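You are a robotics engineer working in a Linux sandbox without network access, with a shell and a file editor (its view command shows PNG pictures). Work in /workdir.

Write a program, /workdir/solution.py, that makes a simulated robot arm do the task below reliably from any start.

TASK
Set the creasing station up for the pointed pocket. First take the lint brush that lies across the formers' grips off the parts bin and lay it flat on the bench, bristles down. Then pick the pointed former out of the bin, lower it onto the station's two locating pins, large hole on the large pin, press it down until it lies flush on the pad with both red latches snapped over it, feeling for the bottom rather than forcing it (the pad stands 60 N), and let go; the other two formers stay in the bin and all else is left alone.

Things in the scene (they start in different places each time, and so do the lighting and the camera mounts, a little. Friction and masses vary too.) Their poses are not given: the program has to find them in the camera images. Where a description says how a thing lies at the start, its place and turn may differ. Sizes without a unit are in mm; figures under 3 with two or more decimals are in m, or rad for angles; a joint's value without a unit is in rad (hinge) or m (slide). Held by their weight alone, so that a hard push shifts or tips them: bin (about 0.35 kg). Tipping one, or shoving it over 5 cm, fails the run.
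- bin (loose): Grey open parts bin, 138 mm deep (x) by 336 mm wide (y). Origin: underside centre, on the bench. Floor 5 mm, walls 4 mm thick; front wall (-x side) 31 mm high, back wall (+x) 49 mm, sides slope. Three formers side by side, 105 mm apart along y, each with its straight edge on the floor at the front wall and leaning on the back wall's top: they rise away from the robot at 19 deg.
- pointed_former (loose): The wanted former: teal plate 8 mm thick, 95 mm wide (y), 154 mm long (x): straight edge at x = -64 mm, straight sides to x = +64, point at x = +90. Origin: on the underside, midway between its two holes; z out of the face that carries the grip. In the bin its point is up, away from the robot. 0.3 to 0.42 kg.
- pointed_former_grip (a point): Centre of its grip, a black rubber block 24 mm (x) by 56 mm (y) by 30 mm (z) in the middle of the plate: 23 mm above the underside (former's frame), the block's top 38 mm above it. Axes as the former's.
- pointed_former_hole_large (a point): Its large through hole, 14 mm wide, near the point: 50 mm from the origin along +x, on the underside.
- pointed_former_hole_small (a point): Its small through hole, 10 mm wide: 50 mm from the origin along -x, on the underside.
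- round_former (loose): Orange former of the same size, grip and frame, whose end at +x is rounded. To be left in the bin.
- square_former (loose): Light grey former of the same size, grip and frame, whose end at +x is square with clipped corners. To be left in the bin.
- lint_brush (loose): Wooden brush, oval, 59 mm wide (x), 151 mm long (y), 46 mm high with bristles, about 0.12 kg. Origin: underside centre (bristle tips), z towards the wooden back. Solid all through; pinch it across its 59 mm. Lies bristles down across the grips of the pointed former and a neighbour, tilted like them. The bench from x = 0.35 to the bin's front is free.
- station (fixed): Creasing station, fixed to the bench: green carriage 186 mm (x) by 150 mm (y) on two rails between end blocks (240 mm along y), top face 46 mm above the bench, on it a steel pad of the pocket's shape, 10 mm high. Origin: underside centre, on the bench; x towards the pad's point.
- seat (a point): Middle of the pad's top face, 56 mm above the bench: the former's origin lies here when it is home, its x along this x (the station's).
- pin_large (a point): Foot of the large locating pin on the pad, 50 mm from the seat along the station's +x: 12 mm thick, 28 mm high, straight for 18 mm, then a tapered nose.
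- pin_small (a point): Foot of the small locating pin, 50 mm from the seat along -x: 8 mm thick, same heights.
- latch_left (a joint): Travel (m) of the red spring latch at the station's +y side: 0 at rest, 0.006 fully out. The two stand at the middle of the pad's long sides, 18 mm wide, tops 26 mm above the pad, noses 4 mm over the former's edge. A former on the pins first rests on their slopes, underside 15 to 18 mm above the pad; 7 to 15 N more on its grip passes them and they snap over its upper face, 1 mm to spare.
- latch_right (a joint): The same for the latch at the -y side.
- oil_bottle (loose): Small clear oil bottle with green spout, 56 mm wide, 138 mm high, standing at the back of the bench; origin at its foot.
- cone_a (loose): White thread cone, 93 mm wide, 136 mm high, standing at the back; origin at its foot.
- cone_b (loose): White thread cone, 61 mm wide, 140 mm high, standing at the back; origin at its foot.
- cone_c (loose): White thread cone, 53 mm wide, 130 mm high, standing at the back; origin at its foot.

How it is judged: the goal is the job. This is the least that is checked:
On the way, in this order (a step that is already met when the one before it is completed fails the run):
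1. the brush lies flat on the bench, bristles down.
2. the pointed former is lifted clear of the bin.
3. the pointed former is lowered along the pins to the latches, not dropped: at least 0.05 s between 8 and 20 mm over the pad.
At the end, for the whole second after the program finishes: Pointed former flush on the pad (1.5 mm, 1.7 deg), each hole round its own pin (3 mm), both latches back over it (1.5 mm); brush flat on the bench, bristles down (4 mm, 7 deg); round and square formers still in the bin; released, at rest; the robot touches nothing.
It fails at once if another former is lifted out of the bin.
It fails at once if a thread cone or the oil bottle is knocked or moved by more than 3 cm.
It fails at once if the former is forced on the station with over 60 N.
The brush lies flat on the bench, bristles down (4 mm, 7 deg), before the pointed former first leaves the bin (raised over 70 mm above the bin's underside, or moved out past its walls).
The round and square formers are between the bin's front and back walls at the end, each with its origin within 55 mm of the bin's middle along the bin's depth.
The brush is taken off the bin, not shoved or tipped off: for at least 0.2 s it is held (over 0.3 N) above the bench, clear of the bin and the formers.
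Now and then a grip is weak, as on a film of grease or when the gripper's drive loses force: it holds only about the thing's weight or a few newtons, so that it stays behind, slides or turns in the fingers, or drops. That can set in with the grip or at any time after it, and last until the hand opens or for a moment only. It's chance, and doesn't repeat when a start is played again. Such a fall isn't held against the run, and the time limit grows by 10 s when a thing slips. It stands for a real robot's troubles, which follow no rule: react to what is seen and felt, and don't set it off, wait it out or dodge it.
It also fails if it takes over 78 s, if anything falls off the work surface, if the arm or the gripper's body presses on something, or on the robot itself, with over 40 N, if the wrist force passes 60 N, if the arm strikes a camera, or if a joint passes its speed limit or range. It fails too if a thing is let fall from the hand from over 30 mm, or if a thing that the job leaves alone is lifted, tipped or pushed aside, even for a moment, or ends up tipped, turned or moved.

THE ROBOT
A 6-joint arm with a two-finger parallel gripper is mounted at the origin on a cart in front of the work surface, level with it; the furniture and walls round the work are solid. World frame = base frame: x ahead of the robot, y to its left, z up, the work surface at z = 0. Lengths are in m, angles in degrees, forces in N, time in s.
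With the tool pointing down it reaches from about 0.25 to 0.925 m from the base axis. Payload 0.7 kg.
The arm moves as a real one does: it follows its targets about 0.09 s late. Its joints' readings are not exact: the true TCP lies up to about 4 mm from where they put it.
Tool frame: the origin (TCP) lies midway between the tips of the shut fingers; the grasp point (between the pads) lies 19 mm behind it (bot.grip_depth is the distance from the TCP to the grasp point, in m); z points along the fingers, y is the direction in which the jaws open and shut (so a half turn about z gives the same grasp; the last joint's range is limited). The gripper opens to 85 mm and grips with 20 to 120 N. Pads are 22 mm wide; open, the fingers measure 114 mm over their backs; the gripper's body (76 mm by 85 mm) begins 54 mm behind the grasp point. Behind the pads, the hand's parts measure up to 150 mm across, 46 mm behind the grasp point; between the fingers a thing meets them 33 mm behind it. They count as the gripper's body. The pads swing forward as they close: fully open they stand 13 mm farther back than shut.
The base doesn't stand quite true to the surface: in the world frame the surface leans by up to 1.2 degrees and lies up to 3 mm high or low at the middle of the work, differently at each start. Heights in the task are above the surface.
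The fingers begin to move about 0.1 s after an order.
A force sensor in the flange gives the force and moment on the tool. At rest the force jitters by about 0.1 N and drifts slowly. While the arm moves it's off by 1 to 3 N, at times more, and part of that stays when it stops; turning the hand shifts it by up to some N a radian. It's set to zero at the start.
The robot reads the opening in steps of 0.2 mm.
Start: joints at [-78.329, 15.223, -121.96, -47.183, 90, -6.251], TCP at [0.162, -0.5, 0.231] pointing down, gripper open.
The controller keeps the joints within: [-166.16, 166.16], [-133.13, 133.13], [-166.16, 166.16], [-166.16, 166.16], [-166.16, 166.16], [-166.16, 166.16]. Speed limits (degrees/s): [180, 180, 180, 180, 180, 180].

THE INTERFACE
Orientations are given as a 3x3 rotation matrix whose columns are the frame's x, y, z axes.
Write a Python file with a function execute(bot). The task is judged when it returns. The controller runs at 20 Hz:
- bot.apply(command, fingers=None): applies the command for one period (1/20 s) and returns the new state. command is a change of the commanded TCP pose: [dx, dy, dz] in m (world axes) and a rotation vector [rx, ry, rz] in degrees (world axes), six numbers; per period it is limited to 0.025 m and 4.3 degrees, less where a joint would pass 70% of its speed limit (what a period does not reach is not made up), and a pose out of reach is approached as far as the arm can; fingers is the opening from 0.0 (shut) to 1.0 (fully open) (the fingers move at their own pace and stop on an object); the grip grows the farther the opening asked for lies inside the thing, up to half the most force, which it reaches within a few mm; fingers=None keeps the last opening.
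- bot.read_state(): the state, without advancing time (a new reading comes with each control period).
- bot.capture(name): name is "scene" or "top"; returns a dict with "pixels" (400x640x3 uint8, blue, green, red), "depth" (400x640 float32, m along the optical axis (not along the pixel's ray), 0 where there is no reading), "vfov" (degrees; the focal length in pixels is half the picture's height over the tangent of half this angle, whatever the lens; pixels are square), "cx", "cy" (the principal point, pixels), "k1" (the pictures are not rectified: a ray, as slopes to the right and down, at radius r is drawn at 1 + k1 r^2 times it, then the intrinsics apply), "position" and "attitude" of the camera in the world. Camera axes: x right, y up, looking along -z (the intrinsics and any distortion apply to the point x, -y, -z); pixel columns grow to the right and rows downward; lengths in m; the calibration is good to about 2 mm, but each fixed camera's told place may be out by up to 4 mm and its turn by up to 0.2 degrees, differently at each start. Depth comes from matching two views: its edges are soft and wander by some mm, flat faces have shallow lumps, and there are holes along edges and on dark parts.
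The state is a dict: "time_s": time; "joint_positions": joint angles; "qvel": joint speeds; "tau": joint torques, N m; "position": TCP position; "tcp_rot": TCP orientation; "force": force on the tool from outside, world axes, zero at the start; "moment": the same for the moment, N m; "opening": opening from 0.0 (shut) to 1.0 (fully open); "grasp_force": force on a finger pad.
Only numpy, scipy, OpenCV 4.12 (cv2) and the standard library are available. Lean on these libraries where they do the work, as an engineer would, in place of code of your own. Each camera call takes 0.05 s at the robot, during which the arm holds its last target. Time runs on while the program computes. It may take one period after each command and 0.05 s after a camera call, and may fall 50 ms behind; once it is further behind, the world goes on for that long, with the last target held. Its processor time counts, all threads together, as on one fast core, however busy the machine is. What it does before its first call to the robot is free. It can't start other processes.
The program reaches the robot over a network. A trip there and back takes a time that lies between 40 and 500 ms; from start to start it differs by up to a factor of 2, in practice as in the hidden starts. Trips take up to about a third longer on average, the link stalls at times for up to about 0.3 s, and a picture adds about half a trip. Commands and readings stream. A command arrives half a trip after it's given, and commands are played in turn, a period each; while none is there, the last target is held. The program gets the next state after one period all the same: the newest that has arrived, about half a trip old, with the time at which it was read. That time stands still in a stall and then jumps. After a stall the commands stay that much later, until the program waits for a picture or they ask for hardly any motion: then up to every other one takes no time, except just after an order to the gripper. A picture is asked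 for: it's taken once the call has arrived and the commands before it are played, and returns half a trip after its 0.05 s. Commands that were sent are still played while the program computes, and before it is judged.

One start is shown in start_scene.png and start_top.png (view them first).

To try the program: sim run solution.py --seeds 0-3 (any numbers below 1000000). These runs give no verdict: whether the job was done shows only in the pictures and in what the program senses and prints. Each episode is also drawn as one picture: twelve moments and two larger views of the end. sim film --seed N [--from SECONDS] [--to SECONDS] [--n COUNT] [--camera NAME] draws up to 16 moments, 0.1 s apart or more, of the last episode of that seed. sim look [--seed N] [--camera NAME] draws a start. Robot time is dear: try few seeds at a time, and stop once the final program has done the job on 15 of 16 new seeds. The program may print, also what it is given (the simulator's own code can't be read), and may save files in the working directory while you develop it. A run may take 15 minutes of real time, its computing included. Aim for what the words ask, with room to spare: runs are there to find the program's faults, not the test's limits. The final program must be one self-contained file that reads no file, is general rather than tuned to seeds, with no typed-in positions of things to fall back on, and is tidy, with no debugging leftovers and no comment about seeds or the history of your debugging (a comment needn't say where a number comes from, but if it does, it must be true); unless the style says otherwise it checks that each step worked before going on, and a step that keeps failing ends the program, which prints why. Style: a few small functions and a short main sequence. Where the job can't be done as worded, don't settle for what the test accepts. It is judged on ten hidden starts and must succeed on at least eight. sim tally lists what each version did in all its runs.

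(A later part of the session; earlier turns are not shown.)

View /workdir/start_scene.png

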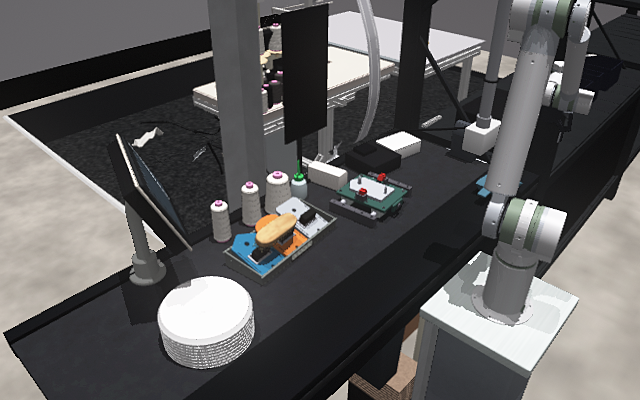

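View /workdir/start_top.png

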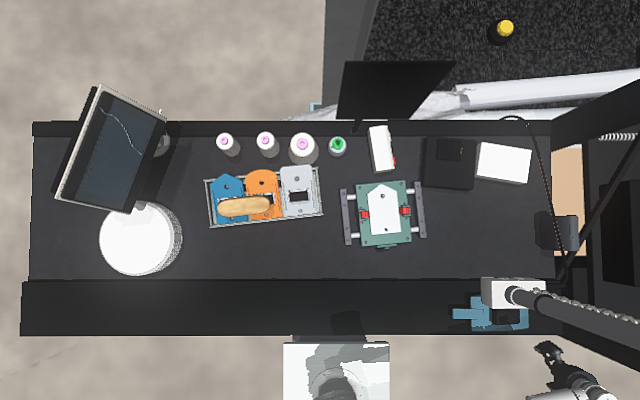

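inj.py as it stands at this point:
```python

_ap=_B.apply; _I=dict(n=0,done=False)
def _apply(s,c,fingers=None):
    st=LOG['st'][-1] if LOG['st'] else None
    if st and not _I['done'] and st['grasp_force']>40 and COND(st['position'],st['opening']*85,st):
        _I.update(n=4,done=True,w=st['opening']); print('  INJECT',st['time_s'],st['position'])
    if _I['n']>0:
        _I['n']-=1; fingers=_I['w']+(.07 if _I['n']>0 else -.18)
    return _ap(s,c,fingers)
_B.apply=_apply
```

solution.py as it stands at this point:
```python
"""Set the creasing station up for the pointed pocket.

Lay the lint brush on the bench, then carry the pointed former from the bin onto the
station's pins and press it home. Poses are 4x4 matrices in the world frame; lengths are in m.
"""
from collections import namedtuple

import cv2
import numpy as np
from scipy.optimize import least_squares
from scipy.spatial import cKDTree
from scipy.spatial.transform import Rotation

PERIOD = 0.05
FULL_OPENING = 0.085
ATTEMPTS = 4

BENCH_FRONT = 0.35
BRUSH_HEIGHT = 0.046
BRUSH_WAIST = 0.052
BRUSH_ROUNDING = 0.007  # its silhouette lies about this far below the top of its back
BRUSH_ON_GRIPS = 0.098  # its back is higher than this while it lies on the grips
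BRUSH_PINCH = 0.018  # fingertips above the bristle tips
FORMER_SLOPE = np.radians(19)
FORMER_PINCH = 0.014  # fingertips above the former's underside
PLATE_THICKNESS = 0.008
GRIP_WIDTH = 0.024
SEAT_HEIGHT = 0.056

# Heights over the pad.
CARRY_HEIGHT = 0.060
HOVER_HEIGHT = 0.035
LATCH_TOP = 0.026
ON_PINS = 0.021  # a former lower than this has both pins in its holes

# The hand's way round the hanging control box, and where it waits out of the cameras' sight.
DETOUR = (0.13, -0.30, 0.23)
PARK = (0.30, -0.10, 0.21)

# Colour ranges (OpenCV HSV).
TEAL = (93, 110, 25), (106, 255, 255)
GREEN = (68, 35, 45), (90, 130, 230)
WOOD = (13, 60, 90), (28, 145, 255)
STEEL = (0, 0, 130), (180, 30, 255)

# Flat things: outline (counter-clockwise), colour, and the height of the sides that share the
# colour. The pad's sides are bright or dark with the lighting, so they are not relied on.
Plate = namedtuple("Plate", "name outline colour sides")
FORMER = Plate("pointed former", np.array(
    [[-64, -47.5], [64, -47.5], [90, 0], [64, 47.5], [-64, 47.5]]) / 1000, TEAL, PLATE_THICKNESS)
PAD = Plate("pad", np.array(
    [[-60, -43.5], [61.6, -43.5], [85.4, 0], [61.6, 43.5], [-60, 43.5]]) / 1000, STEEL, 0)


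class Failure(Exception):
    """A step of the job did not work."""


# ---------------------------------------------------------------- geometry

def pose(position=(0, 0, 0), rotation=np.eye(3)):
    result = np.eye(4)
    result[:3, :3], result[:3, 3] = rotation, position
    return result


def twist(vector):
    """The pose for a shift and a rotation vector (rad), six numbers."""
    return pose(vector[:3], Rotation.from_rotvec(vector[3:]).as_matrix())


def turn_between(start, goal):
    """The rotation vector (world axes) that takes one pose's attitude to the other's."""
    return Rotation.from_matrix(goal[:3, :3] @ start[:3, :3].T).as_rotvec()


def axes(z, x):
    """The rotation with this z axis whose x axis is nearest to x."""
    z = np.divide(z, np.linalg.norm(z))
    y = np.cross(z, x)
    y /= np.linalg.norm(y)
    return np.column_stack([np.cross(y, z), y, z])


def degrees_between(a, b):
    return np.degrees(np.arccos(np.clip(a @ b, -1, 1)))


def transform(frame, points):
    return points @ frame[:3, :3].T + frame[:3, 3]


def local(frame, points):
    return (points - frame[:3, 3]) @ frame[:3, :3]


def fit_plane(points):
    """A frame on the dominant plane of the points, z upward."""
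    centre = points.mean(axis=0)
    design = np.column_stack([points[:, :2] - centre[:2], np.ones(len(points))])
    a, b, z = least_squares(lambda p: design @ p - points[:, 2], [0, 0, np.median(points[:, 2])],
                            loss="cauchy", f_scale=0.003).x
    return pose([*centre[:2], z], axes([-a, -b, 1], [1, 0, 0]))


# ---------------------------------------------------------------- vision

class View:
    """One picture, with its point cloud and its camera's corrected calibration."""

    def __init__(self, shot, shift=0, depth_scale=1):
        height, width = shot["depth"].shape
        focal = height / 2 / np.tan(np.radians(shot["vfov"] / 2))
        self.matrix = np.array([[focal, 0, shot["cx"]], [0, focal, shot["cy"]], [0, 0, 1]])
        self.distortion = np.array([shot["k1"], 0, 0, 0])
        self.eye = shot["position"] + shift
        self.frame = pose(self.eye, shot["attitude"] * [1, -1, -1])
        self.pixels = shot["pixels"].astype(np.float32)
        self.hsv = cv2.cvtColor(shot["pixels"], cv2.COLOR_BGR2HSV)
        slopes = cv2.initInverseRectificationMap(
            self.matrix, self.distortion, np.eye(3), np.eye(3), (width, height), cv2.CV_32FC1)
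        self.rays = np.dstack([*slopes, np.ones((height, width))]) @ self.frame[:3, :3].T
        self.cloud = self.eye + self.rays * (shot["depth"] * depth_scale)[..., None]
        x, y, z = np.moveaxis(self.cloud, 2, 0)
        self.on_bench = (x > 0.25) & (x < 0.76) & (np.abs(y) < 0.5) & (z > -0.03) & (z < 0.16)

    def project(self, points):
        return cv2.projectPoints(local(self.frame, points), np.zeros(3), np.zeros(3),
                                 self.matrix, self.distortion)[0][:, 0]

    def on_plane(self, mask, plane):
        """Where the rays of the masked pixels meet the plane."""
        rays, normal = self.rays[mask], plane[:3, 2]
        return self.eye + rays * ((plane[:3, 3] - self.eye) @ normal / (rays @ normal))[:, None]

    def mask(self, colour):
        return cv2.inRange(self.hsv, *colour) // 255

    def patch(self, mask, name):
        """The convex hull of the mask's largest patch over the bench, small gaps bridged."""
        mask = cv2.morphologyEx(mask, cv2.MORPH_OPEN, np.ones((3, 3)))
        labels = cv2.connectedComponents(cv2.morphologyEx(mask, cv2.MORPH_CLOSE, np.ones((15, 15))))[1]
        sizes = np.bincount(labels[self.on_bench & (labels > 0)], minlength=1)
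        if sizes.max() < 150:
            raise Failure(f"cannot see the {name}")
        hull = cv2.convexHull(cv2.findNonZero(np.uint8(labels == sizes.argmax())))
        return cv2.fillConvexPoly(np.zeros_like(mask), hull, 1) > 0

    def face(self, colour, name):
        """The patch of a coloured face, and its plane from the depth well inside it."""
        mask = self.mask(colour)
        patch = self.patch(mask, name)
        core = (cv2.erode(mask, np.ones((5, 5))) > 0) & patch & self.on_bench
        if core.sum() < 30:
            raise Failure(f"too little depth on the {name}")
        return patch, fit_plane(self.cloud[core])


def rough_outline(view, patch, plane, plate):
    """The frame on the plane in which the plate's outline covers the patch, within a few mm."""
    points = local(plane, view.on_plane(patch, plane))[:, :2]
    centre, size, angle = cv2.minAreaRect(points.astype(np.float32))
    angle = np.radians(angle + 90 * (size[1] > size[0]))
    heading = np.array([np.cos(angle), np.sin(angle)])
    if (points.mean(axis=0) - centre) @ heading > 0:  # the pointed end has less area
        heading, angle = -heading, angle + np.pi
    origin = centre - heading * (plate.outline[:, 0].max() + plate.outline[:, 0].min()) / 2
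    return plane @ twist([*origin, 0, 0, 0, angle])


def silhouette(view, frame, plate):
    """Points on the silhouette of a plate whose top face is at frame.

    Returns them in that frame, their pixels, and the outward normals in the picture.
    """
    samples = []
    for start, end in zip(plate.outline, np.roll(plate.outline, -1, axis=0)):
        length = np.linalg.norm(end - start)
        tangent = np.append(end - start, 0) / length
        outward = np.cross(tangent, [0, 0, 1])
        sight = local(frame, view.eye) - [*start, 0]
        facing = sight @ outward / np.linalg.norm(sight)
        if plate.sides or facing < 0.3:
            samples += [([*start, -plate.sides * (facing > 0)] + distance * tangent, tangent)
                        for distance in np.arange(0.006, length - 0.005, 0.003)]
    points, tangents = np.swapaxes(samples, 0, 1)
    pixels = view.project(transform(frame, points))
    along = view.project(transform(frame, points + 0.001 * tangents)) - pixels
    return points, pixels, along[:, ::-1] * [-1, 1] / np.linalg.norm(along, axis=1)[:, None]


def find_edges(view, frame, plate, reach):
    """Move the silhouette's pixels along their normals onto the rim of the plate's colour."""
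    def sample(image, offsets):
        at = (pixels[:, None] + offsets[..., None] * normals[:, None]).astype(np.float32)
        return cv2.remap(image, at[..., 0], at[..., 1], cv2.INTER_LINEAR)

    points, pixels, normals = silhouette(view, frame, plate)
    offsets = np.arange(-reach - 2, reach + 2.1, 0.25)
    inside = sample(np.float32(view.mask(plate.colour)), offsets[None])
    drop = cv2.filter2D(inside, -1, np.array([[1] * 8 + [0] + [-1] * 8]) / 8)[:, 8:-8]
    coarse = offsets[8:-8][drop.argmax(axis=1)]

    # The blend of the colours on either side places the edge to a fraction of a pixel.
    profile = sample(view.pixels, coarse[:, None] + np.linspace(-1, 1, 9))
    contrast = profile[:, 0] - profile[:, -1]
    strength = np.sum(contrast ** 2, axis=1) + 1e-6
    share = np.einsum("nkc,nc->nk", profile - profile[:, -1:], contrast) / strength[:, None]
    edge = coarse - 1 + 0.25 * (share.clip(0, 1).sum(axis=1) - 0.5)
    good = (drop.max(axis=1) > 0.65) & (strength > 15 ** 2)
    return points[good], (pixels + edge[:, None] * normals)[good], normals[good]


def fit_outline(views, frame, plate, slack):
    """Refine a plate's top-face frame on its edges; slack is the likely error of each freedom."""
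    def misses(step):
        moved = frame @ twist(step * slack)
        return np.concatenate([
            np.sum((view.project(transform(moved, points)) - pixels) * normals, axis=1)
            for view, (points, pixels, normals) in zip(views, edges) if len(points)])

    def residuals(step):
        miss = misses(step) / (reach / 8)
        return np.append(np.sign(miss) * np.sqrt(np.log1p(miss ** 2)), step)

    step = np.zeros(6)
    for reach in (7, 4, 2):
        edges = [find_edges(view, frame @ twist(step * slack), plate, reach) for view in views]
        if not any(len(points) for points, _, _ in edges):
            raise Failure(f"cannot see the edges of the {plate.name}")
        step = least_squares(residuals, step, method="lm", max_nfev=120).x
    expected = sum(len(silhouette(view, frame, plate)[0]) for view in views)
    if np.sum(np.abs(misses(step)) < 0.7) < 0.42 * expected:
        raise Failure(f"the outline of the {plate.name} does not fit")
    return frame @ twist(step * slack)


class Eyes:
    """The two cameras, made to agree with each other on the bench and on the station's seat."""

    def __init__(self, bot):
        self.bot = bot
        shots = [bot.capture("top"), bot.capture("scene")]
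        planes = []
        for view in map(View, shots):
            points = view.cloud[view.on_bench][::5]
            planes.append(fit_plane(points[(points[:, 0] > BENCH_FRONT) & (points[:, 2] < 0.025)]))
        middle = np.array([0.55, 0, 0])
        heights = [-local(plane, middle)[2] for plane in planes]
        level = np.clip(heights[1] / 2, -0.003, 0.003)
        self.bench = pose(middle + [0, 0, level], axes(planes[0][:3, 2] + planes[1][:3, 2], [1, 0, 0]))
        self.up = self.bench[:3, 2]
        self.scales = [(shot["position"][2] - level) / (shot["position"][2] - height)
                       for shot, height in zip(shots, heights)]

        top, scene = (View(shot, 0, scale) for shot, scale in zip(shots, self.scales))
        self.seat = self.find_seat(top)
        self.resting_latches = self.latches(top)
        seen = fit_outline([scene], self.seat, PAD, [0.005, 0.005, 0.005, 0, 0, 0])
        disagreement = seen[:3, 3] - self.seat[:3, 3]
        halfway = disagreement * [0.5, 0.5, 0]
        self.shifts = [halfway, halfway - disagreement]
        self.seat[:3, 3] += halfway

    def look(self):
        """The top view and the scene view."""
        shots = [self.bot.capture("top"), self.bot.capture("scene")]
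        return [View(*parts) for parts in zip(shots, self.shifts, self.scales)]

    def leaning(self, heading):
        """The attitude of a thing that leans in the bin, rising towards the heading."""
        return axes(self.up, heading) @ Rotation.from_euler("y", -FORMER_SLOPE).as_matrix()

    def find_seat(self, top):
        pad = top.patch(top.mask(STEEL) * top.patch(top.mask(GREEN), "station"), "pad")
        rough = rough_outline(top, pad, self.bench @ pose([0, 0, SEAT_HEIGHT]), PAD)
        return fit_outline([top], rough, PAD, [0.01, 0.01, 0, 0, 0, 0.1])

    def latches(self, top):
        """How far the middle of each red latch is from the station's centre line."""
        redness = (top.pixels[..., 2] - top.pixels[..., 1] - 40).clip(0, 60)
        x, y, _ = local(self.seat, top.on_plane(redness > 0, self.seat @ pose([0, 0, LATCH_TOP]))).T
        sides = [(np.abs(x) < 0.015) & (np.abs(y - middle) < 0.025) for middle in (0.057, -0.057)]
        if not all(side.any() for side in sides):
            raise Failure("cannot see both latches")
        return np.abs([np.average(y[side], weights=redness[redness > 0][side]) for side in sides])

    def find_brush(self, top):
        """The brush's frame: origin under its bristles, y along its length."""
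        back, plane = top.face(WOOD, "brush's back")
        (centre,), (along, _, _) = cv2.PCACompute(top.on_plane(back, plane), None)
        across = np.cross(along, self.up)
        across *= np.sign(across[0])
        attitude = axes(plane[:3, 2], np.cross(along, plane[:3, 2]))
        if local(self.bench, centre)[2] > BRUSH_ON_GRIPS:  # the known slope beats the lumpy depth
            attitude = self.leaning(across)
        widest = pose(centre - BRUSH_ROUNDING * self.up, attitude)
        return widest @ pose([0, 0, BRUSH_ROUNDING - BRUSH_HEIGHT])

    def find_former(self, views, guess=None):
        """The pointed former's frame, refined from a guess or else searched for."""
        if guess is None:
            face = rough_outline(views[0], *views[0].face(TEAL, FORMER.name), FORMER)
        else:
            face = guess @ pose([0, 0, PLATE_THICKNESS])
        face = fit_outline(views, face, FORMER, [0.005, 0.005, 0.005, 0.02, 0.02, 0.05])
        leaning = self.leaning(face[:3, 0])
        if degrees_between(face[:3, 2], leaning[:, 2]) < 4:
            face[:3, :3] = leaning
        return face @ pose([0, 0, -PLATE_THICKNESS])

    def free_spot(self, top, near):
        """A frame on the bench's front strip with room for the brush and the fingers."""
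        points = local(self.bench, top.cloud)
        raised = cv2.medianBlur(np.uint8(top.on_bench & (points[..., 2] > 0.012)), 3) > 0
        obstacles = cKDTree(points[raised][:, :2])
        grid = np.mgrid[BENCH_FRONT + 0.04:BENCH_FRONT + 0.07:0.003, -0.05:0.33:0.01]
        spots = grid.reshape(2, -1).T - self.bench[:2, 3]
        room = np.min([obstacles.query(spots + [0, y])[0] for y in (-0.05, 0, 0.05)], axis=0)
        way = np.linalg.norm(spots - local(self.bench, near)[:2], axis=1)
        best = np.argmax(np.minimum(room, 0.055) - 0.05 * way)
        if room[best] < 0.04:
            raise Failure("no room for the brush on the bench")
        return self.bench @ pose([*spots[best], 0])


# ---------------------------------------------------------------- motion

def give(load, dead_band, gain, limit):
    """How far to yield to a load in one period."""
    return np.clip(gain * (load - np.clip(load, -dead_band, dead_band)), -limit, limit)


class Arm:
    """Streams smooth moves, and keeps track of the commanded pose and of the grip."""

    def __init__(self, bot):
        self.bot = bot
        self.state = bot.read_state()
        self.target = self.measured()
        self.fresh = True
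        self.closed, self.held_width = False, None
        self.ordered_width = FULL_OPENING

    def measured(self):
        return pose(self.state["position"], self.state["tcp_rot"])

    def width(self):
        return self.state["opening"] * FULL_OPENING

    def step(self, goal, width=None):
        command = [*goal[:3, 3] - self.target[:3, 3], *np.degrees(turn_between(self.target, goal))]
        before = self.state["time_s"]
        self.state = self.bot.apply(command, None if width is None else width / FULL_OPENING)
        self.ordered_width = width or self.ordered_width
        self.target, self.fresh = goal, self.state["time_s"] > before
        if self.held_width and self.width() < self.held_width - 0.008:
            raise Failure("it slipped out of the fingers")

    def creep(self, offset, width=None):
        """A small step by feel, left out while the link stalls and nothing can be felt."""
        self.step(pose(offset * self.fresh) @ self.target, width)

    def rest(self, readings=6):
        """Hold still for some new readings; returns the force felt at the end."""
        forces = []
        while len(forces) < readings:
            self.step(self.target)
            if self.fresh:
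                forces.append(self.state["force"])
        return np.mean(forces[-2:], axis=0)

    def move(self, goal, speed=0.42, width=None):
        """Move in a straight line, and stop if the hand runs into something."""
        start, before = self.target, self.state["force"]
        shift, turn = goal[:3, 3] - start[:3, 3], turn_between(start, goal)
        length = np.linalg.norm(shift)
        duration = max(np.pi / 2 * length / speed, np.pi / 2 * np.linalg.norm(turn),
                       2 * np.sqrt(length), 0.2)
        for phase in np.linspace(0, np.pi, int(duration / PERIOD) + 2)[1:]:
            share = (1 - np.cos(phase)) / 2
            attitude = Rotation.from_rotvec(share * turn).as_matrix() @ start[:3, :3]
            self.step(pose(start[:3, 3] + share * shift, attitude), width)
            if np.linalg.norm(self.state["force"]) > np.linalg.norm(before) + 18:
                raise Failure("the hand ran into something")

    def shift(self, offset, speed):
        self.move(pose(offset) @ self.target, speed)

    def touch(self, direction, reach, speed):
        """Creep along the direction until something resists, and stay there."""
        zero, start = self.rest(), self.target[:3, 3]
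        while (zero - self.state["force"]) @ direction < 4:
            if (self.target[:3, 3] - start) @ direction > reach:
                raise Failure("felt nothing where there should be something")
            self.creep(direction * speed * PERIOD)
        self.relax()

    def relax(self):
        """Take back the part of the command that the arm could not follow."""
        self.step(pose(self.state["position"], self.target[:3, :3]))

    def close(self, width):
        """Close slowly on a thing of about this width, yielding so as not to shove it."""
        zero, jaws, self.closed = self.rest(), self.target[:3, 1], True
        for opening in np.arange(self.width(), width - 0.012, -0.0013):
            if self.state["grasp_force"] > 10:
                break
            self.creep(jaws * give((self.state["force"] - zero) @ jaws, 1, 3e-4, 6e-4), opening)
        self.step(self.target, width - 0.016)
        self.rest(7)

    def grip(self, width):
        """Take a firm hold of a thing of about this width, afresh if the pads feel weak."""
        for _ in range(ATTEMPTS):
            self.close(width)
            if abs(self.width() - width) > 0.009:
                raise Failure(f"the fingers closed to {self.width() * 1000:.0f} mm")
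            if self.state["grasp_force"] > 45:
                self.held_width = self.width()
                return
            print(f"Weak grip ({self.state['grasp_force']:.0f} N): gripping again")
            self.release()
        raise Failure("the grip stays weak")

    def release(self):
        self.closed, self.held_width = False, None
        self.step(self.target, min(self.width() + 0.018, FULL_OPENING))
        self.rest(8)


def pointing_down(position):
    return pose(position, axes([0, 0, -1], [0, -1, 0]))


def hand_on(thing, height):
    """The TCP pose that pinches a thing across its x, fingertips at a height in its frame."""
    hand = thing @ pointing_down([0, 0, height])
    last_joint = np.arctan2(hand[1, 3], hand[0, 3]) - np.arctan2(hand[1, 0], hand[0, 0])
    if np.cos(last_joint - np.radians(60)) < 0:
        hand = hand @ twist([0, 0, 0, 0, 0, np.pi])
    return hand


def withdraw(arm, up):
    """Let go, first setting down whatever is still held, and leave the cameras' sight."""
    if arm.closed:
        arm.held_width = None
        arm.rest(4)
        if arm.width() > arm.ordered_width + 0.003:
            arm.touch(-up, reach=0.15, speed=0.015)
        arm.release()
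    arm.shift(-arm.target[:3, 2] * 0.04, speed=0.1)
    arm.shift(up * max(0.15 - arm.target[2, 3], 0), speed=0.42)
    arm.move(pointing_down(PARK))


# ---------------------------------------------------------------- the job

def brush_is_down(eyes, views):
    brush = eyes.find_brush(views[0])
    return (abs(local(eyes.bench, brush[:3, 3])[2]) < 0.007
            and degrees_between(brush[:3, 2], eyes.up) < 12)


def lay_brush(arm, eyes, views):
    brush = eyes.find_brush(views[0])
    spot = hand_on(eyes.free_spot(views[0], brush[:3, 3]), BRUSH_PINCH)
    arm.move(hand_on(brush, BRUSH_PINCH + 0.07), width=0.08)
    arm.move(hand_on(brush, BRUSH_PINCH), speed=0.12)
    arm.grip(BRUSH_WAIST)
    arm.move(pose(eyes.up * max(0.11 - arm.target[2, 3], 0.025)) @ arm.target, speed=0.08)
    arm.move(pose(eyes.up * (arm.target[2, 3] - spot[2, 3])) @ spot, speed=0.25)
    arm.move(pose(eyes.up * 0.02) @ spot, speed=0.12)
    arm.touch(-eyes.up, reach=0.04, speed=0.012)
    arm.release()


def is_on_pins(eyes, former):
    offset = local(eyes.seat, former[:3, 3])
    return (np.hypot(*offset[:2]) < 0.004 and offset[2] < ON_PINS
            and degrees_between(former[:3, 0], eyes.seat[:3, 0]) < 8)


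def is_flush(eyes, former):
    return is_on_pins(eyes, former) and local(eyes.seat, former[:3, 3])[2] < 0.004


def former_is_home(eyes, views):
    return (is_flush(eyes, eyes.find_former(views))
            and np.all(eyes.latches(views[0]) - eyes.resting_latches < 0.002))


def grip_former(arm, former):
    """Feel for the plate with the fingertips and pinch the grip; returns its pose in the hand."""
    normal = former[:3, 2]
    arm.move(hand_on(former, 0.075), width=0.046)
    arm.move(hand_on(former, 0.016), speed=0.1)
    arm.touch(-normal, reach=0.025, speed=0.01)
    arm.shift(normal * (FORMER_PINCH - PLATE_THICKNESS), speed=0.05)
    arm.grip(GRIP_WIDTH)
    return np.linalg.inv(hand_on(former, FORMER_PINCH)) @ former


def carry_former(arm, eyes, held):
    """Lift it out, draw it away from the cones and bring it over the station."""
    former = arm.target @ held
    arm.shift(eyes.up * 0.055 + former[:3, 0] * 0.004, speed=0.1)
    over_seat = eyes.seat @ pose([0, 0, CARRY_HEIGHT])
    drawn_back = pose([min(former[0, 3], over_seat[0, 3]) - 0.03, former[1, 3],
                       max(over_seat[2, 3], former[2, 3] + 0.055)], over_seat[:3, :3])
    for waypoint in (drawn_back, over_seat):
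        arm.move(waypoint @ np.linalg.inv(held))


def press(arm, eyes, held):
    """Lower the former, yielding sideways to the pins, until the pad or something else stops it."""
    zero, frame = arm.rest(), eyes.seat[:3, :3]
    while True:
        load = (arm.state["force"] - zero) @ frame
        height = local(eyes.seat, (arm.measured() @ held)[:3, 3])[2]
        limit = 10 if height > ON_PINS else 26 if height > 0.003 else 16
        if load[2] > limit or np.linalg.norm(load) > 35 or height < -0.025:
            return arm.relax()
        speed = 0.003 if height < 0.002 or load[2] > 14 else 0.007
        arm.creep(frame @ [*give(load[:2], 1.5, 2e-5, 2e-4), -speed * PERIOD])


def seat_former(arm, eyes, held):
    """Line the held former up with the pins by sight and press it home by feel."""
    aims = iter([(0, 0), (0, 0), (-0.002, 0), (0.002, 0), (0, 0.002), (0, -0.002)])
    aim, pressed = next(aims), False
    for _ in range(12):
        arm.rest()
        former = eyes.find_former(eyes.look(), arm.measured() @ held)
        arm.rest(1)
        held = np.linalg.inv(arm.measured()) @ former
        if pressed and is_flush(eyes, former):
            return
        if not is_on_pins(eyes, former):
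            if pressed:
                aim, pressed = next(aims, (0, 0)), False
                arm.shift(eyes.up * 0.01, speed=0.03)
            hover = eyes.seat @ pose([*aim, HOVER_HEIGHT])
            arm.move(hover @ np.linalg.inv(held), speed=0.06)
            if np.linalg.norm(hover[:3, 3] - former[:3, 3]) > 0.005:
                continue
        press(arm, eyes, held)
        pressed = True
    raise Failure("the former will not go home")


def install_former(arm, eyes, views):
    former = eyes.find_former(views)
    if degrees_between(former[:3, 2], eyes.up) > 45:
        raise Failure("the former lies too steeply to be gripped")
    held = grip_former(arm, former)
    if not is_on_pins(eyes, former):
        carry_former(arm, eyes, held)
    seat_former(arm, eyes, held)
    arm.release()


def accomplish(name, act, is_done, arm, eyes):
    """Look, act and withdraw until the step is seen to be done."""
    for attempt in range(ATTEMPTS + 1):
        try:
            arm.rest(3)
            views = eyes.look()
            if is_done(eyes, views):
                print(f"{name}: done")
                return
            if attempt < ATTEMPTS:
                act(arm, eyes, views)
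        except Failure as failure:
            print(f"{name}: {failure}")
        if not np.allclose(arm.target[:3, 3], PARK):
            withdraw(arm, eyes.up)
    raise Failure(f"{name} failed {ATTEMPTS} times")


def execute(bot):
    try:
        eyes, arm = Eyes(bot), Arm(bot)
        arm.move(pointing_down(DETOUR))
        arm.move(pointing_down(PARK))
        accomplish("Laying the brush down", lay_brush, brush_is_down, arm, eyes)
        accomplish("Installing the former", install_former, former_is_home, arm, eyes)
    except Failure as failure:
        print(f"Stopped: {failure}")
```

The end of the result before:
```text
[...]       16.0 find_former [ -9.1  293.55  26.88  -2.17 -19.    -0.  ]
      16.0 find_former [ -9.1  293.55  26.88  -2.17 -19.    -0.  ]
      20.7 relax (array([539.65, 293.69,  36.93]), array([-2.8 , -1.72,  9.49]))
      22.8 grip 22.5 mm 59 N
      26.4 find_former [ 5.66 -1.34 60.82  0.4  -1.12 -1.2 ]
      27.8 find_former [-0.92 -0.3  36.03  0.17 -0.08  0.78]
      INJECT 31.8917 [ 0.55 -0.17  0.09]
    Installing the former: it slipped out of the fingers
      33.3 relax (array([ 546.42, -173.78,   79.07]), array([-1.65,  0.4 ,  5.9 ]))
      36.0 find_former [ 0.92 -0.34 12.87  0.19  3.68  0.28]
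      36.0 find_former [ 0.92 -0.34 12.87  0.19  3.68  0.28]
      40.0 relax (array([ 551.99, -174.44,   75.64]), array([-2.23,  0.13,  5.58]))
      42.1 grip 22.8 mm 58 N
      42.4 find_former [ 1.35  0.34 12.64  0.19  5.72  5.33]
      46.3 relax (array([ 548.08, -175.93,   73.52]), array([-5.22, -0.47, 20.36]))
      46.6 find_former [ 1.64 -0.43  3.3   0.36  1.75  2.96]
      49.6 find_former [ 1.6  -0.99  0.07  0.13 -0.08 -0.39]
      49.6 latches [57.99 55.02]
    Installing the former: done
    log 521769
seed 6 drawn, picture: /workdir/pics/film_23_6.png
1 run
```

```bash
cd /workdir; python3 - <<'E'
s=open('solution.py').read()
def rep(a,b):
    global s
    assert a in s,a
    s=s.replace(a,b)
a=s.index('def seat_former'); b=s.index('def install_former')
s=s[:a]+'''def seat_former(arm, eyes, held):
    """Line the held former up with the pins by sight and press it home by feel.

    If it lands on the pins' tips it is raised and tried again, then aimed a little to each side.
    """
    aims = iter([(0, 0), (0, 0), (0.002, 0), (-0.002, 0), (0, 0.002), (0, -0.002)])
    aim, pressed = next(aims), False
    for _ in range(12):
        arm.rest()
        former = eyes.find_former(eyes.look(), arm.measured() @ held)
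        arm.rest(1)
        held = np.linalg.inv(arm.measured()) @ former
        if pressed and is_flush(eyes, former):
            return
        if is_on_pins(eyes, former):
            goal = pose(former[:3, 3], eyes.seat[:3, :3])
        else:
            if pressed:
                aim = next(aims, (0, 0))
                arm.shift(eyes.up * 0.01, speed=0.03)
            goal = eyes.seat @ pose([*aim, HOVER_HEIGHT])
        arm.move(goal @ np.linalg.inv(held), speed=0.06)
        pressed = np.linalg.norm(goal[:3, 3] - former[:3, 3]) < 0.005
        if pressed:
            press(arm, eyes, held)
    raise Failure("the former will not go home")


'''+s[b:]
rep('''    return (is_flush(eyes, eyes.find_former(views))
            and np.all(eyes.latches(views[0]) - eyes.resting_latches < 0.002))
''','''    former = eyes.find_former(views)
    if not is_flush(eyes, former):
        return False
    travel = eyes.latches(views[0]) - eyes.resting_latches
    print(f"Former {np.round(local(eyes.seat, former[:3, 3]) * 1000, 1)} mm from the seat, "
          f"latches {np.round(travel * 1000, 1)} mm out")
    return np.all(travel < 0.002)
''')
rep('''    return (abs(local(eyes.bench, brush[:3, 3])[2]) < 0.007
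            and degrees_between(brush[:3, 2], eyes.up) < 12)
''','''    height, tilt = local(eyes.bench, brush[:3, 3])[2], degrees_between(brush[:3, 2], eyes.up)
    print(f"Brush {height * 1000:.0f} mm above the bench, tilted {tilt:.0f} degrees")
    return abs(height) < 0.007 and tilt < 12
''')
rep('''        labels = cv2.connectedComponents(cv2.morphologyEx(mask, cv2.MORPH_CLOSE, np.ones((15, 15))))[1]
''','''        mask = cv2.morphologyEx(mask, cv2.MORPH_CLOSE, np.ones((15, 15)))
        labels = cv2.connectedComponents(mask)[1]
''')
rep('''        self.bench = pose(middle + [0, 0, level], axes(planes[0][:3, 2] + planes[1][:3, 2], [1, 0, 0]))
''','''        normal = planes[0][:3, 2] + planes[1][:3, 2]
        self.bench = pose(middle + [0, 0, level], axes(normal, [1, 0, 0]))
''')
rep('''        level = np.clip(heights[1] / 2, -0.003, 0.003)
''','''        level = np.clip(heights[1] / 2, -0.003, 0.003)  # depth errs by more than the bench does
''')
rep('''def hand_on(thing, height):
    """The TCP pose that pinches a thing across its x, fingertips at a height in its frame."""
''','''def hand_on(thing, height):
    """The TCP pose that pinches a thing across its x, fingertips at a height in its frame.

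    Of the two such poses it is the one that keeps the last joint between -30 and 150 degrees.
    """
''')
open('solution.py','w').write(s)
E
mk(){ (cat solution.py logw.py inj.py; echo "COND=lambda p,w,s: $2") > $1; }
mk d3.py "w<30 and p[1]<0 and s['force'][2]>2 and p[2]<.09"; sed -i 's/_I.update(n=4/_I.update(n=12/; s/(.07 if _I\[.n.\]>0 else -.18)/(.07 if _I["n"]>0 else .07)/; s/    return _ap(s,c,fingers)/    r=_ap(s,c,fingers)\n    if _I["n"]==1: r=dict(r,opening=.05)\n    return r/' d3.py; sim run d3.py --seeds 6 | tail -16; sed -n '325,$p' solution.py; awk 'length>100' solution.py
```

```text
    Installing the former: it slipped out of the fingers
      33.2 relax (array([ 546.3 , -173.41,   76.8 ]), array([-3.67,  0.79,  6.89]))
      35.9 find_former [ 0.27 -0.7   6.98  0.61 -0.73 10.18]
      35.9 find_former [ 0.27 -0.7   6.98  0.61 -0.73 10.18]
      40.0 relax (array([ 551.21, -175.58,   69.47]), array([-1.76,  0.42,  7.32]))
      42.0 grip 22.5 mm 59 N
      42.4 find_former [ 1.53 -1.    5.05  0.61 -0.91  8.4 ]
      45.3 relax (array([ 548.19, -179.05,   74.33]), array([-3.38, -2.82,  3.64]))
      45.6 find_former [ 1.56 -0.95  2.55  0.4  -0.54  3.86]
      48.7 find_former [ 0.62 -1.47  0.03  0.2  -0.35 -0.19]
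      48.7 latches [58.15 55.02]
    Former [ 0.6 -1.5  0. ] mm from the seat, latches [ 0.1 -0. ] mm out
    Installing the former: done
    log 521769
seed 6 drawn, picture: /workdir/pics/film_24_6.png
1 run
            raise Failure("no room for the brush on the bench")
        return self.bench @ pose([*spots[best], 0])


# ---------------------------------------------------------------- motion

def give(load, dead_band, gain, limit):
    """How far to yield to a load in one period."""
    return np.clip(gain * (load - np.clip(load, -dead_band, dead_band)), -limit, limit)


class Arm:
    """Streams smooth moves, and keeps track of the commanded pose and of the grip."""

    def __init__(self, bot):
        self.bot = bot
        self.state = bot.read_state()
        self.target = self.measured()
        self.fresh = True
        self.closed, self.held_width = False, None
        self.ordered_width = FULL_OPENING

    def measured(self):
        return pose(self.state["position"], self.state["tcp_rot"])

    def width(self):
        return self.state["opening"] * FULL_OPENING

    def step(self, goal, width=None):
        command = [*goal[:3, 3] - self.target[:3, 3], *np.degrees(turn_between(self.target, goal))]
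        before = self.state["time_s"]
        self.state = self.bot.apply(command, None if width is None else width / FULL_OPENING)
        self.ordered_width = width or self.ordered_width
        self.target, self.fresh = goal, self.state["time_s"] > before
        if self.held_width and self.width() < self.held_width - 0.008:
            raise Failure("it slipped out of the fingers")

    def creep(self, offset, width=None):
        """A small step by feel, left out while the link stalls and nothing can be felt."""
        self.step(pose(offset * self.fresh) @ self.target, width)

    def rest(self, readings=6):
        """Hold still for some new readings; returns the force felt at the end."""
        forces = []
        while len(forces) < readings:
            self.step(self.target)
            if self.fresh:
                forces.append(self.state["force"])
        return np.mean(forces[-2:], axis=0)

    def move(self, goal, speed=0.42, width=None):
        """Move in a straight line, and stop if the hand runs into something."""
        start, before = self.target, self.state["force"]
        shift, turn = goal[:3, 3] - start[:3, 3], turn_between(start, goal)
        length = np.linalg.norm(shift)
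        duration = max(np.pi / 2 * length / speed, np.pi / 2 * np.linalg.norm(turn),
                       2 * np.sqrt(length), 0.2)
        for phase in np.linspace(0, np.pi, int(duration / PERIOD) + 2)[1:]:
            share = (1 - np.cos(phase)) / 2
            attitude = Rotation.from_rotvec(share * turn).as_matrix() @ start[:3, :3]
            self.step(pose(start[:3, 3] + share * shift, attitude), width)
            if np.linalg.norm(self.state["force"]) > np.linalg.norm(before) + 18:
                raise Failure("the hand ran into something")

    def shift(self, offset, speed):
        self.move(pose(offset) @ self.target, speed)

    def touch(self, direction, reach, speed):
        """Creep along the direction until something resists, and stay there."""
        zero, start = self.rest(), self.target[:3, 3]
        while (zero - self.state["force"]) @ direction < 4:
            if (self.target[:3, 3] - start) @ direction > reach:
                raise Failure("felt nothing where there should be something")
            self.creep(direction * speed * PERIOD)
        self.relax()

    def relax(self):
        """Take back the part of the command that the arm could not follow."""
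        self.step(pose(self.state["position"], self.target[:3, :3]))

    def close(self, width):
        """Close slowly on a thing of about this width, yielding so as not to shove it."""
        zero, jaws, self.closed = self.rest(), self.target[:3, 1], True
        for opening in np.arange(self.width(), width - 0.012, -0.0013):
            if self.state["grasp_force"] > 10:
                break
            self.creep(jaws * give((self.state["force"] - zero) @ jaws, 1, 3e-4, 6e-4), opening)
        self.step(self.target, width - 0.016)
        self.rest(7)

    def grip(self, width):
        """Take a firm hold of a thing of about this width, afresh if the pads feel weak."""
        for _ in range(ATTEMPTS):
            self.close(width)
            if abs(self.width() - width) > 0.009:
                raise Failure(f"the fingers closed to {self.width() * 1000:.0f} mm")
            if self.state["grasp_force"] > 45:
                self.held_width = self.width()
                return
            print(f"Weak grip ({self.state['grasp_force']:.0f} N): gripping again")
            self.release()
        raise Failure("the grip stays weak")

    def release(self):
        self.closed, self.held_width = False, None
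        self.step(self.target, min(self.width() + 0.018, FULL_OPENING))
        self.rest(8)


def pointing_down(position):
    return pose(position, axes([0, 0, -1], [0, -1, 0]))


def hand_on(thing, height):
    """The TCP pose that pinches a thing across its x, fingertips at a height in its frame.

    Of the two such poses it is the one that keeps the last joint between -30 and 150 degrees.
    """
    hand = thing @ pointing_down([0, 0, height])
    last_joint = np.arctan2(hand[1, 3], hand[0, 3]) - np.arctan2(hand[1, 0], hand[0, 0])
    if np.cos(last_joint - np.radians(60)) < 0:
        hand = hand @ twist([0, 0, 0, 0, 0, np.pi])
    return hand


def withdraw(arm, up):
    """Let go, first setting down whatever is still held, and leave the cameras' sight."""
    if arm.closed:
        arm.held_width = None
        arm.rest(4)
        if arm.width() > arm.ordered_width + 0.003:
            arm.touch(-up, reach=0.15, speed=0.015)
        arm.release()
    arm.shift(-arm.target[:3, 2] * 0.04, speed=0.1)
    arm.shift(up * max(0.15 - arm.target[2, 3], 0), speed=0.42)
    arm.move(pointing_down(PARK))


# ---------------------------------------------------------------- the job

def brush_is_down(eyes, views):
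    brush = eyes.find_brush(views[0])
    height, tilt = local(eyes.bench, brush[:3, 3])[2], degrees_between(brush[:3, 2], eyes.up)
    print(f"Brush {height * 1000:.0f} mm above the bench, tilted {tilt:.0f} degrees")
    return abs(height) < 0.007 and tilt < 12


def lay_brush(arm, eyes, views):
    brush = eyes.find_brush(views[0])
    spot = hand_on(eyes.free_spot(views[0], brush[:3, 3]), BRUSH_PINCH)
    arm.move(hand_on(brush, BRUSH_PINCH + 0.07), width=0.08)
    arm.move(hand_on(brush, BRUSH_PINCH), speed=0.12)
    arm.grip(BRUSH_WAIST)
    arm.move(pose(eyes.up * max(0.11 - arm.target[2, 3], 0.025)) @ arm.target, speed=0.08)
    arm.move(pose(eyes.up * (arm.target[2, 3] - spot[2, 3])) @ spot, speed=0.25)
    arm.move(pose(eyes.up * 0.02) @ spot, speed=0.12)
    arm.touch(-eyes.up, reach=0.04, speed=0.012)
    arm.release()


def is_on_pins(eyes, former):
    offset = local(eyes.seat, former[:3, 3])
    return (np.hypot(*offset[:2]) < 0.004 and offset[2] < ON_PINS
            and degrees_between(former[:3, 0], eyes.seat[:3, 0]) < 8)


def is_flush(eyes, former):
    return is_on_pins(eyes, former) and local(eyes.seat, former[:3, 3])[2] < 0.004


def former_is_home(eyes, views):
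    former = eyes.find_former(views)
    if not is_flush(eyes, former):
        return False
    travel = eyes.latches(views[0]) - eyes.resting_latches
    print(f"Former {np.round(local(eyes.seat, former[:3, 3]) * 1000, 1)} mm from the seat, "
          f"latches {np.round(travel * 1000, 1)} mm out")
    return np.all(travel < 0.002)


def grip_former(arm, former):
    """Feel for the plate with the fingertips and pinch the grip; returns its pose in the hand."""
    normal = former[:3, 2]
    arm.move(hand_on(former, 0.075), width=0.046)
    arm.move(hand_on(former, 0.016), speed=0.1)
    arm.touch(-normal, reach=0.025, speed=0.01)
    arm.shift(normal * (FORMER_PINCH - PLATE_THICKNESS), speed=0.05)
    arm.grip(GRIP_WIDTH)
    return np.linalg.inv(hand_on(former, FORMER_PINCH)) @ former


def carry_former(arm, eyes, held):
    """Lift it out, draw it away from the cones and bring it over the station."""
    former = arm.target @ held
    arm.shift(eyes.up * 0.055 + former[:3, 0] * 0.004, speed=0.1)
    over_seat = eyes.seat @ pose([0, 0, CARRY_HEIGHT])
    drawn_back = pose([min(former[0, 3], over_seat[0, 3]) - 0.03, former[1, 3],
                       max(over_seat[2, 3], former[2, 3] + 0.055)], over_seat[:3, :3])
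    for waypoint in (drawn_back, over_seat):
        arm.move(waypoint @ np.linalg.inv(held))


def press(arm, eyes, held):
    """Lower the former, yielding sideways to the pins, until the pad or something else stops it."""
    zero, frame = arm.rest(), eyes.seat[:3, :3]
    while True:
        load = (arm.state["force"] - zero) @ frame
        height = local(eyes.seat, (arm.measured() @ held)[:3, 3])[2]
        limit = 10 if height > ON_PINS else 26 if height > 0.003 else 16
        if load[2] > limit or np.linalg.norm(load) > 35 or height < -0.025:
            return arm.relax()
        speed = 0.003 if height < 0.002 or load[2] > 14 else 0.007
        arm.creep(frame @ [*give(load[:2], 1.5, 2e-5, 2e-4), -speed * PERIOD])


def seat_former(arm, eyes, held):
    """Line the held former up with the pins by sight and press it home by feel.

    If it lands on the pins' tips it is raised and tried again, then aimed a little to each side.
    """
    aims = iter([(0, 0), (0, 0), (0.002, 0), (-0.002, 0), (0, 0.002), (0, -0.002)])
    aim, pressed = next(aims), False
    for _ in range(12):
        arm.rest()
        former = eyes.find_former(eyes.look(), arm.measured() @ held)
        arm.rest(1)
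        held = np.linalg.inv(arm.measured()) @ former
        if pressed and is_flush(eyes, former):
            return
        if is_on_pins(eyes, former):
            goal = pose(former[:3, 3], eyes.seat[:3, :3])
        else:
            if pressed:
                aim = next(aims, (0, 0))
                arm.shift(eyes.up * 0.01, speed=0.03)
            goal = eyes.seat @ pose([*aim, HOVER_HEIGHT])
        arm.move(goal @ np.linalg.inv(held), speed=0.06)
        pressed = np.linalg.norm(goal[:3, 3] - former[:3, 3]) < 0.005
        if pressed:
            press(arm, eyes, held)
    raise Failure("the former will not go home")


def install_former(arm, eyes, views):
    former = eyes.find_former(views)
    if degrees_between(former[:3, 2], eyes.up) > 45:
        raise Failure("the former lies too steeply to be gripped")
    held = grip_former(arm, former)
    if not is_on_pins(eyes, former):
        carry_former(arm, eyes, held)
    seat_former(arm, eyes, held)
    arm.release()


def accomplish(name, act, is_done, arm, eyes):
    """Look, act and withdraw until the step is seen to be done."""
    for attempt in range(ATTEMPTS + 1):
        try:
            arm.rest(3)
            views = eyes.look()
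            if is_done(eyes, views):
                print(f"{name}: done")
                return
            if attempt < ATTEMPTS:
                act(arm, eyes, views)
        except Failure as failure:
            print(f"{name}: {failure}")
        if not np.allclose(arm.target[:3, 3], PARK):
            withdraw(arm, eyes.up)
    raise Failure(f"{name} failed {ATTEMPTS} times")


def execute(bot):
    try:
        eyes, arm = Eyes(bot), Arm(bot)
        arm.move(pointing_down(DETOUR))
        arm.move(pointing_down(PARK))
        accomplish("Laying the brush down", lay_brush, brush_is_down, arm, eyes)
        accomplish("Installing the former", install_former, former_is_home, arm, eyes)
    except Failure as failure:
        print(f"Stopped: {failure}")
```

```bash
cd /workdir; python3 - <<'E'
s=open('solution.py').read()
def rep(a,b):
    global s
    assert a in s,a
    s=s.replace(a,b)
rep("def press(arm, eyes, held):","def press(arm, eyes, held, zero):")
rep("    zero, frame = arm.rest(), eyes.seat[:3, :3]\n","    frame = eyes.seat[:3, :3]\n    arm.rest()\n")
rep("            press(arm, eyes, held)","            press(arm, eyes, held, zero)")
rep("    aim, pressed = next(aims), False\n","    aim, pressed = next(aims), False\n    zero = arm.rest()  # taken once, so that repeated presses cannot add up\n")
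rep('''        limit = 10 if height > ON_PINS else 26 if height > 0.003 else 16
''','''        # Little force on the pins' tips, enough to pass the latches, less again on the pad.
        limit = 10 if height > ON_PINS else 26 if height > 0.003 else 16
''')
rep("            return arm.relax()\n","            arm.relax()\n            return\n")
open('solution.py','w').write(s)
E
sim run solution.py --seeds 100-107
```

```text
seed 100: ran (41.33 s, 0.92 s of it while the program computed)
  peaks (forces smoothed over 0.04 s; joint_speed as a share of its limit): {'wrist_N': 22.1, 'joint_speed': 0.47}
  printed:
    Brush 61 mm above the bench, tilted 19 degrees
    Brush -0 mm above the bench, tilted 2 degrees
    Laying the brush down: done
    Former [ 0.9 -0.8  1.2] mm from the seat, latches [ 0.1 -0.3] mm out
    Installing the former: done
seed 101: ran (41.71 s, 0.96 s of it while the program computed)
  peaks (forces smoothed over 0.04 s; joint_speed as a share of its limit): {'wrist_N': 20.39, 'joint_speed': 0.53}
  printed:
    Brush 61 mm above the bench, tilted 19 degrees
    Brush -1 mm above the bench, tilted 8 degrees
    Laying the brush down: done
    Former [ 0.9 -0.7  0.9] mm from the seat, latches [-0.1 -0. ] mm out
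    Installing the former: done
seed 102: ran (41.74 s, 0.98 s of it while the program computed)
  peaks (forces smoothed over 0.04 s; joint_speed as a share of its limit): {'wrist_N': 22.25, 'joint_speed': 0.44}
  printed:
    Brush 63 mm above the bench, tilted 19 degrees
    Weak grip (4 N): gripping again
    Brush -2 mm above the bench, tilted 1 degrees
    Laying the brush down: done
    Former [ 0.8 -0.6  1.2] mm from the seat, latches [-0.1 -0.1] mm out
    Installing the former: done
seed 103: ran (39.58 s, 0.85 s of it while the program computed)
  peaks (forces smoothed over 0.04 s; joint_speed as a share of its limit): {'wrist_N': 22.59, 'joint_speed': 0.5}
  printed:
    Brush 64 mm above the bench, tilted 19 degrees
    Brush -0 mm above the bench, tilted 4 degrees
    Laying the brush down: done
    Former [ 0.8 -0.6  1.4] mm from the seat, latches [-0.1  0.1] mm out
    Installing the former: done
seed 104: ran (43.05 s, 0.87 s of it while the program computed)
  peaks (forces smoothed over 0.04 s; joint_speed as a share of its limit): {'wrist_N': 23.73, 'joint_speed': 0.42}
  printed:
    Brush 63 mm above the bench, tilted 19 degrees
    Weak grip (13 N): gripping again
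    Brush -0 mm above the bench, tilted 2 degrees
    Laying the brush down: done
    Former [ 1.6 -0.2  0.6] mm from the seat, latches [0.1 0.1] mm out
    Installing the former: done
seed 105: ran (40.81 s, 1.01 s of it while the program computed)
  peaks (forces smoothed over 0.04 s; joint_speed as a share of its limit): {'wrist_N': 32.57, 'joint_speed': 0.55}
  printed:
    Brush 62 mm above the bench, tilted 19 degrees
    Brush 0 mm above the bench, tilted 11 degrees
    Laying the brush down: done
    Former [ 1.2 -0.5  0.7] mm from the seat, latches [-0.8  0.1] mm out
    Installing the former: done
seed 106: ran (43.17 s, 0.97 s of it while the program computed)
  peaks (forces smoothed over 0.04 s; joint_speed as a share of its limit): {'wrist_N': 23.88, 'joint_speed': 0.43}
  printed:
    Brush 62 mm above the bench, tilted 19 degrees
    Brush 0 mm above the bench, tilted 2 degrees
    Laying the brush down: done
    Weak grip (29 N): gripping again
    Former [1.4 0.2 0.6] mm from the seat, latches [-1.  -0.6] mm out
    Installing the former: done
seed 107: ran (40.77 s, 0.98 s of it while the program computed)
  peaks (forces smoothed over 0.04 s; joint_speed as a share of its limit): {'wrist_N': 23.75, 'joint_speed': 0.43}
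  printed:
    Brush 64 mm above the bench, tilted 19 degrees
    Brush -1 mm above the bench, tilted 3 degrees
    Laying the brush down: done
    Former [ 0.9 -0.3  0.5] mm from the seat, latches [-0.1 -0.1] mm out
    Installing the former: done
seed 100 drawn, picture: /workdir/pics/film_32_100.png
seed 101 drawn, picture: /workdir/pics/film_32_101.png
seed 102 drawn, picture: /workdir/pics/film_32_102.png
seed 103 drawn, picture: /workdir/pics/film_32_103.png
seed 104 drawn, picture: /workdir/pics/film_32_104.png
seed 105 drawn, picture: /workdir/pics/film_32_105.png
seed 106 drawn, picture: /workdir/pics/film_32_106.png
seed 107 drawn, picture: /workdir/pics/film_32_107.png
8 run
```

View /workdir/pics/film_32_105.png

```bash
cd /workdir; cat solution.py logw.py > dev.py; sim run dev.py --seeds 105
```

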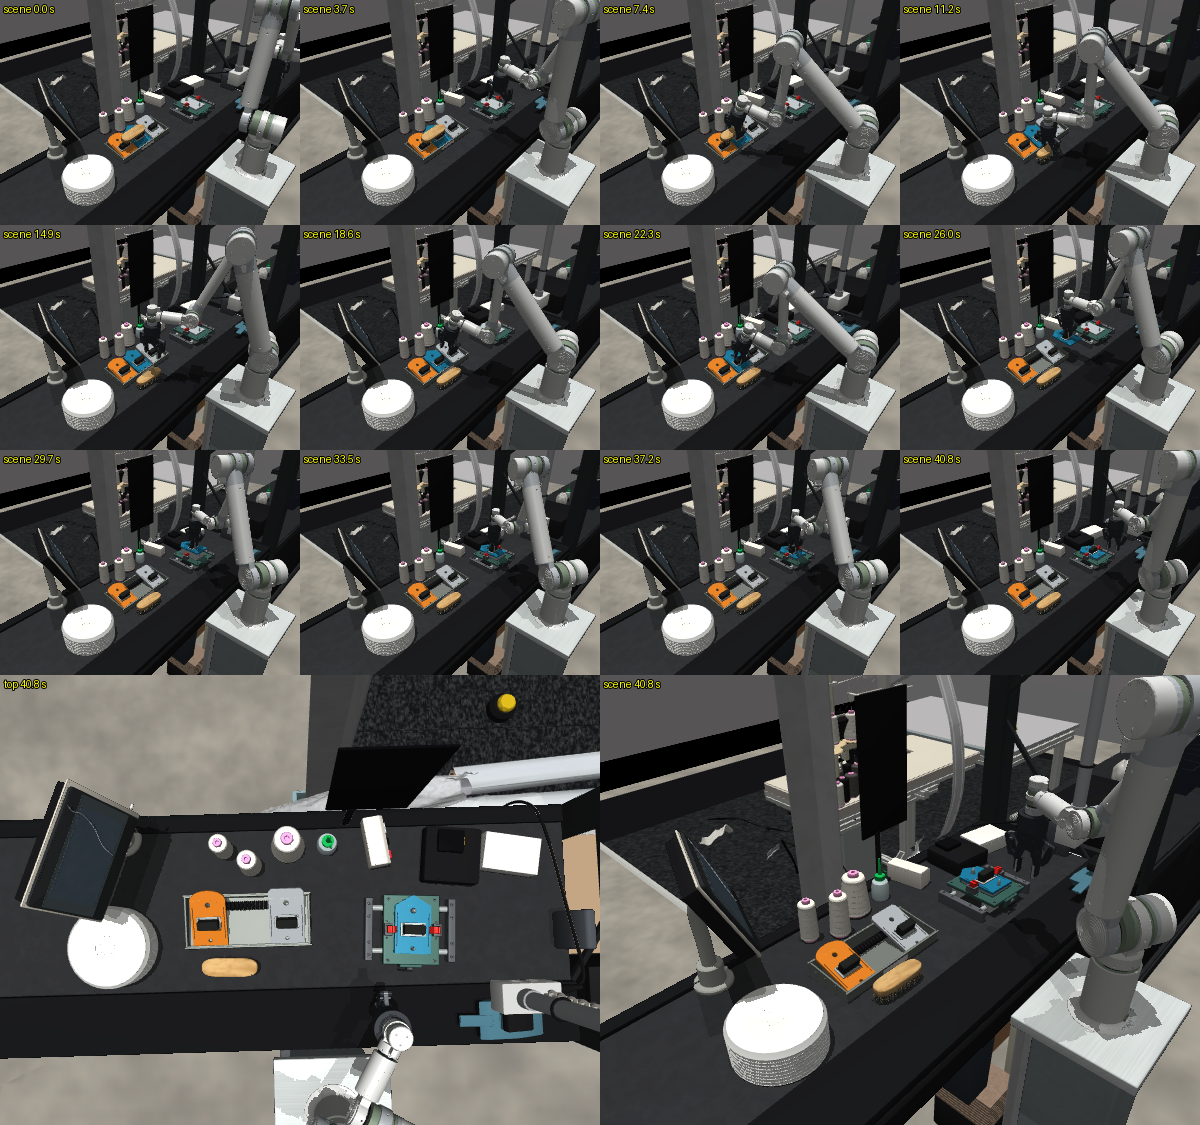

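```text
seed 105: ran (40.73 s, 0.98 s of it while the program computed)
  peaks (forces smoothed over 0.04 s; joint_speed as a share of its limit): {'wrist_N': 24.77, 'joint_speed': 0.5}
  printed:
      0.0 latches [59.4  52.69]
      2.6 find_brush [-28.03 273.37  61.79   0.91 -19.     0.  ]
    Brush 62 mm above the bench, tilted 19 degrees
      2.6 find_brush [-28.03 273.37  61.79   0.91 -19.     0.  ]
      2.6 free_spot [402.01 270.     4.19]
      7.5 grip 50.5 mm 61 N
      12.4 relax (array([402.22, 269.7 ,  20.85]), array([-0.17, -1.82, 11.49]))
      15.9 find_brush [-143.17  269.91    0.15   -2.06    3.93   -1.24]
    Brush 0 mm above the bench, tilted 4 degrees
    Laying the brush down: done
      16.5 find_former [-18.24 218.56  27.2    0.05 -19.    -0.  ]
      16.5 find_former [-18.24 218.56  27.2    0.05 -19.    -0.  ]
      21.1 relax (array([530.54, 218.36,  36.06]), array([-4.42, -1.03,  6.5 ]))
      23.3 grip 22.8 mm 59 N
      27.1 find_former [ 3.57 -0.12 60.91  0.84 -1.26 -0.18]
      28.5 find_former [-0.21 -0.07 35.54 -0.43 -0.12 -0.05]
      35.5 relax (array([ 492.69, -218.86,   72.7 ]), array([-4.57,  1.8 , 14.32]))
      35.8 find_former [ 2.08 -0.79  0.13  0.02 -0.85 -0.38]
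      39.0 find_former [ 1.33 -0.35  0.66 -0.41 -0.76 -0.19]
      39.0 latches [58.71 52.94]
    Former [ 1.3 -0.3  0.7] mm from the seat, latches [-0.7  0.2] mm out
    Installing the former: done
    log 515526
seed 105 drawn, picture: /workdir/pics/film_33_105.png
1 run
```

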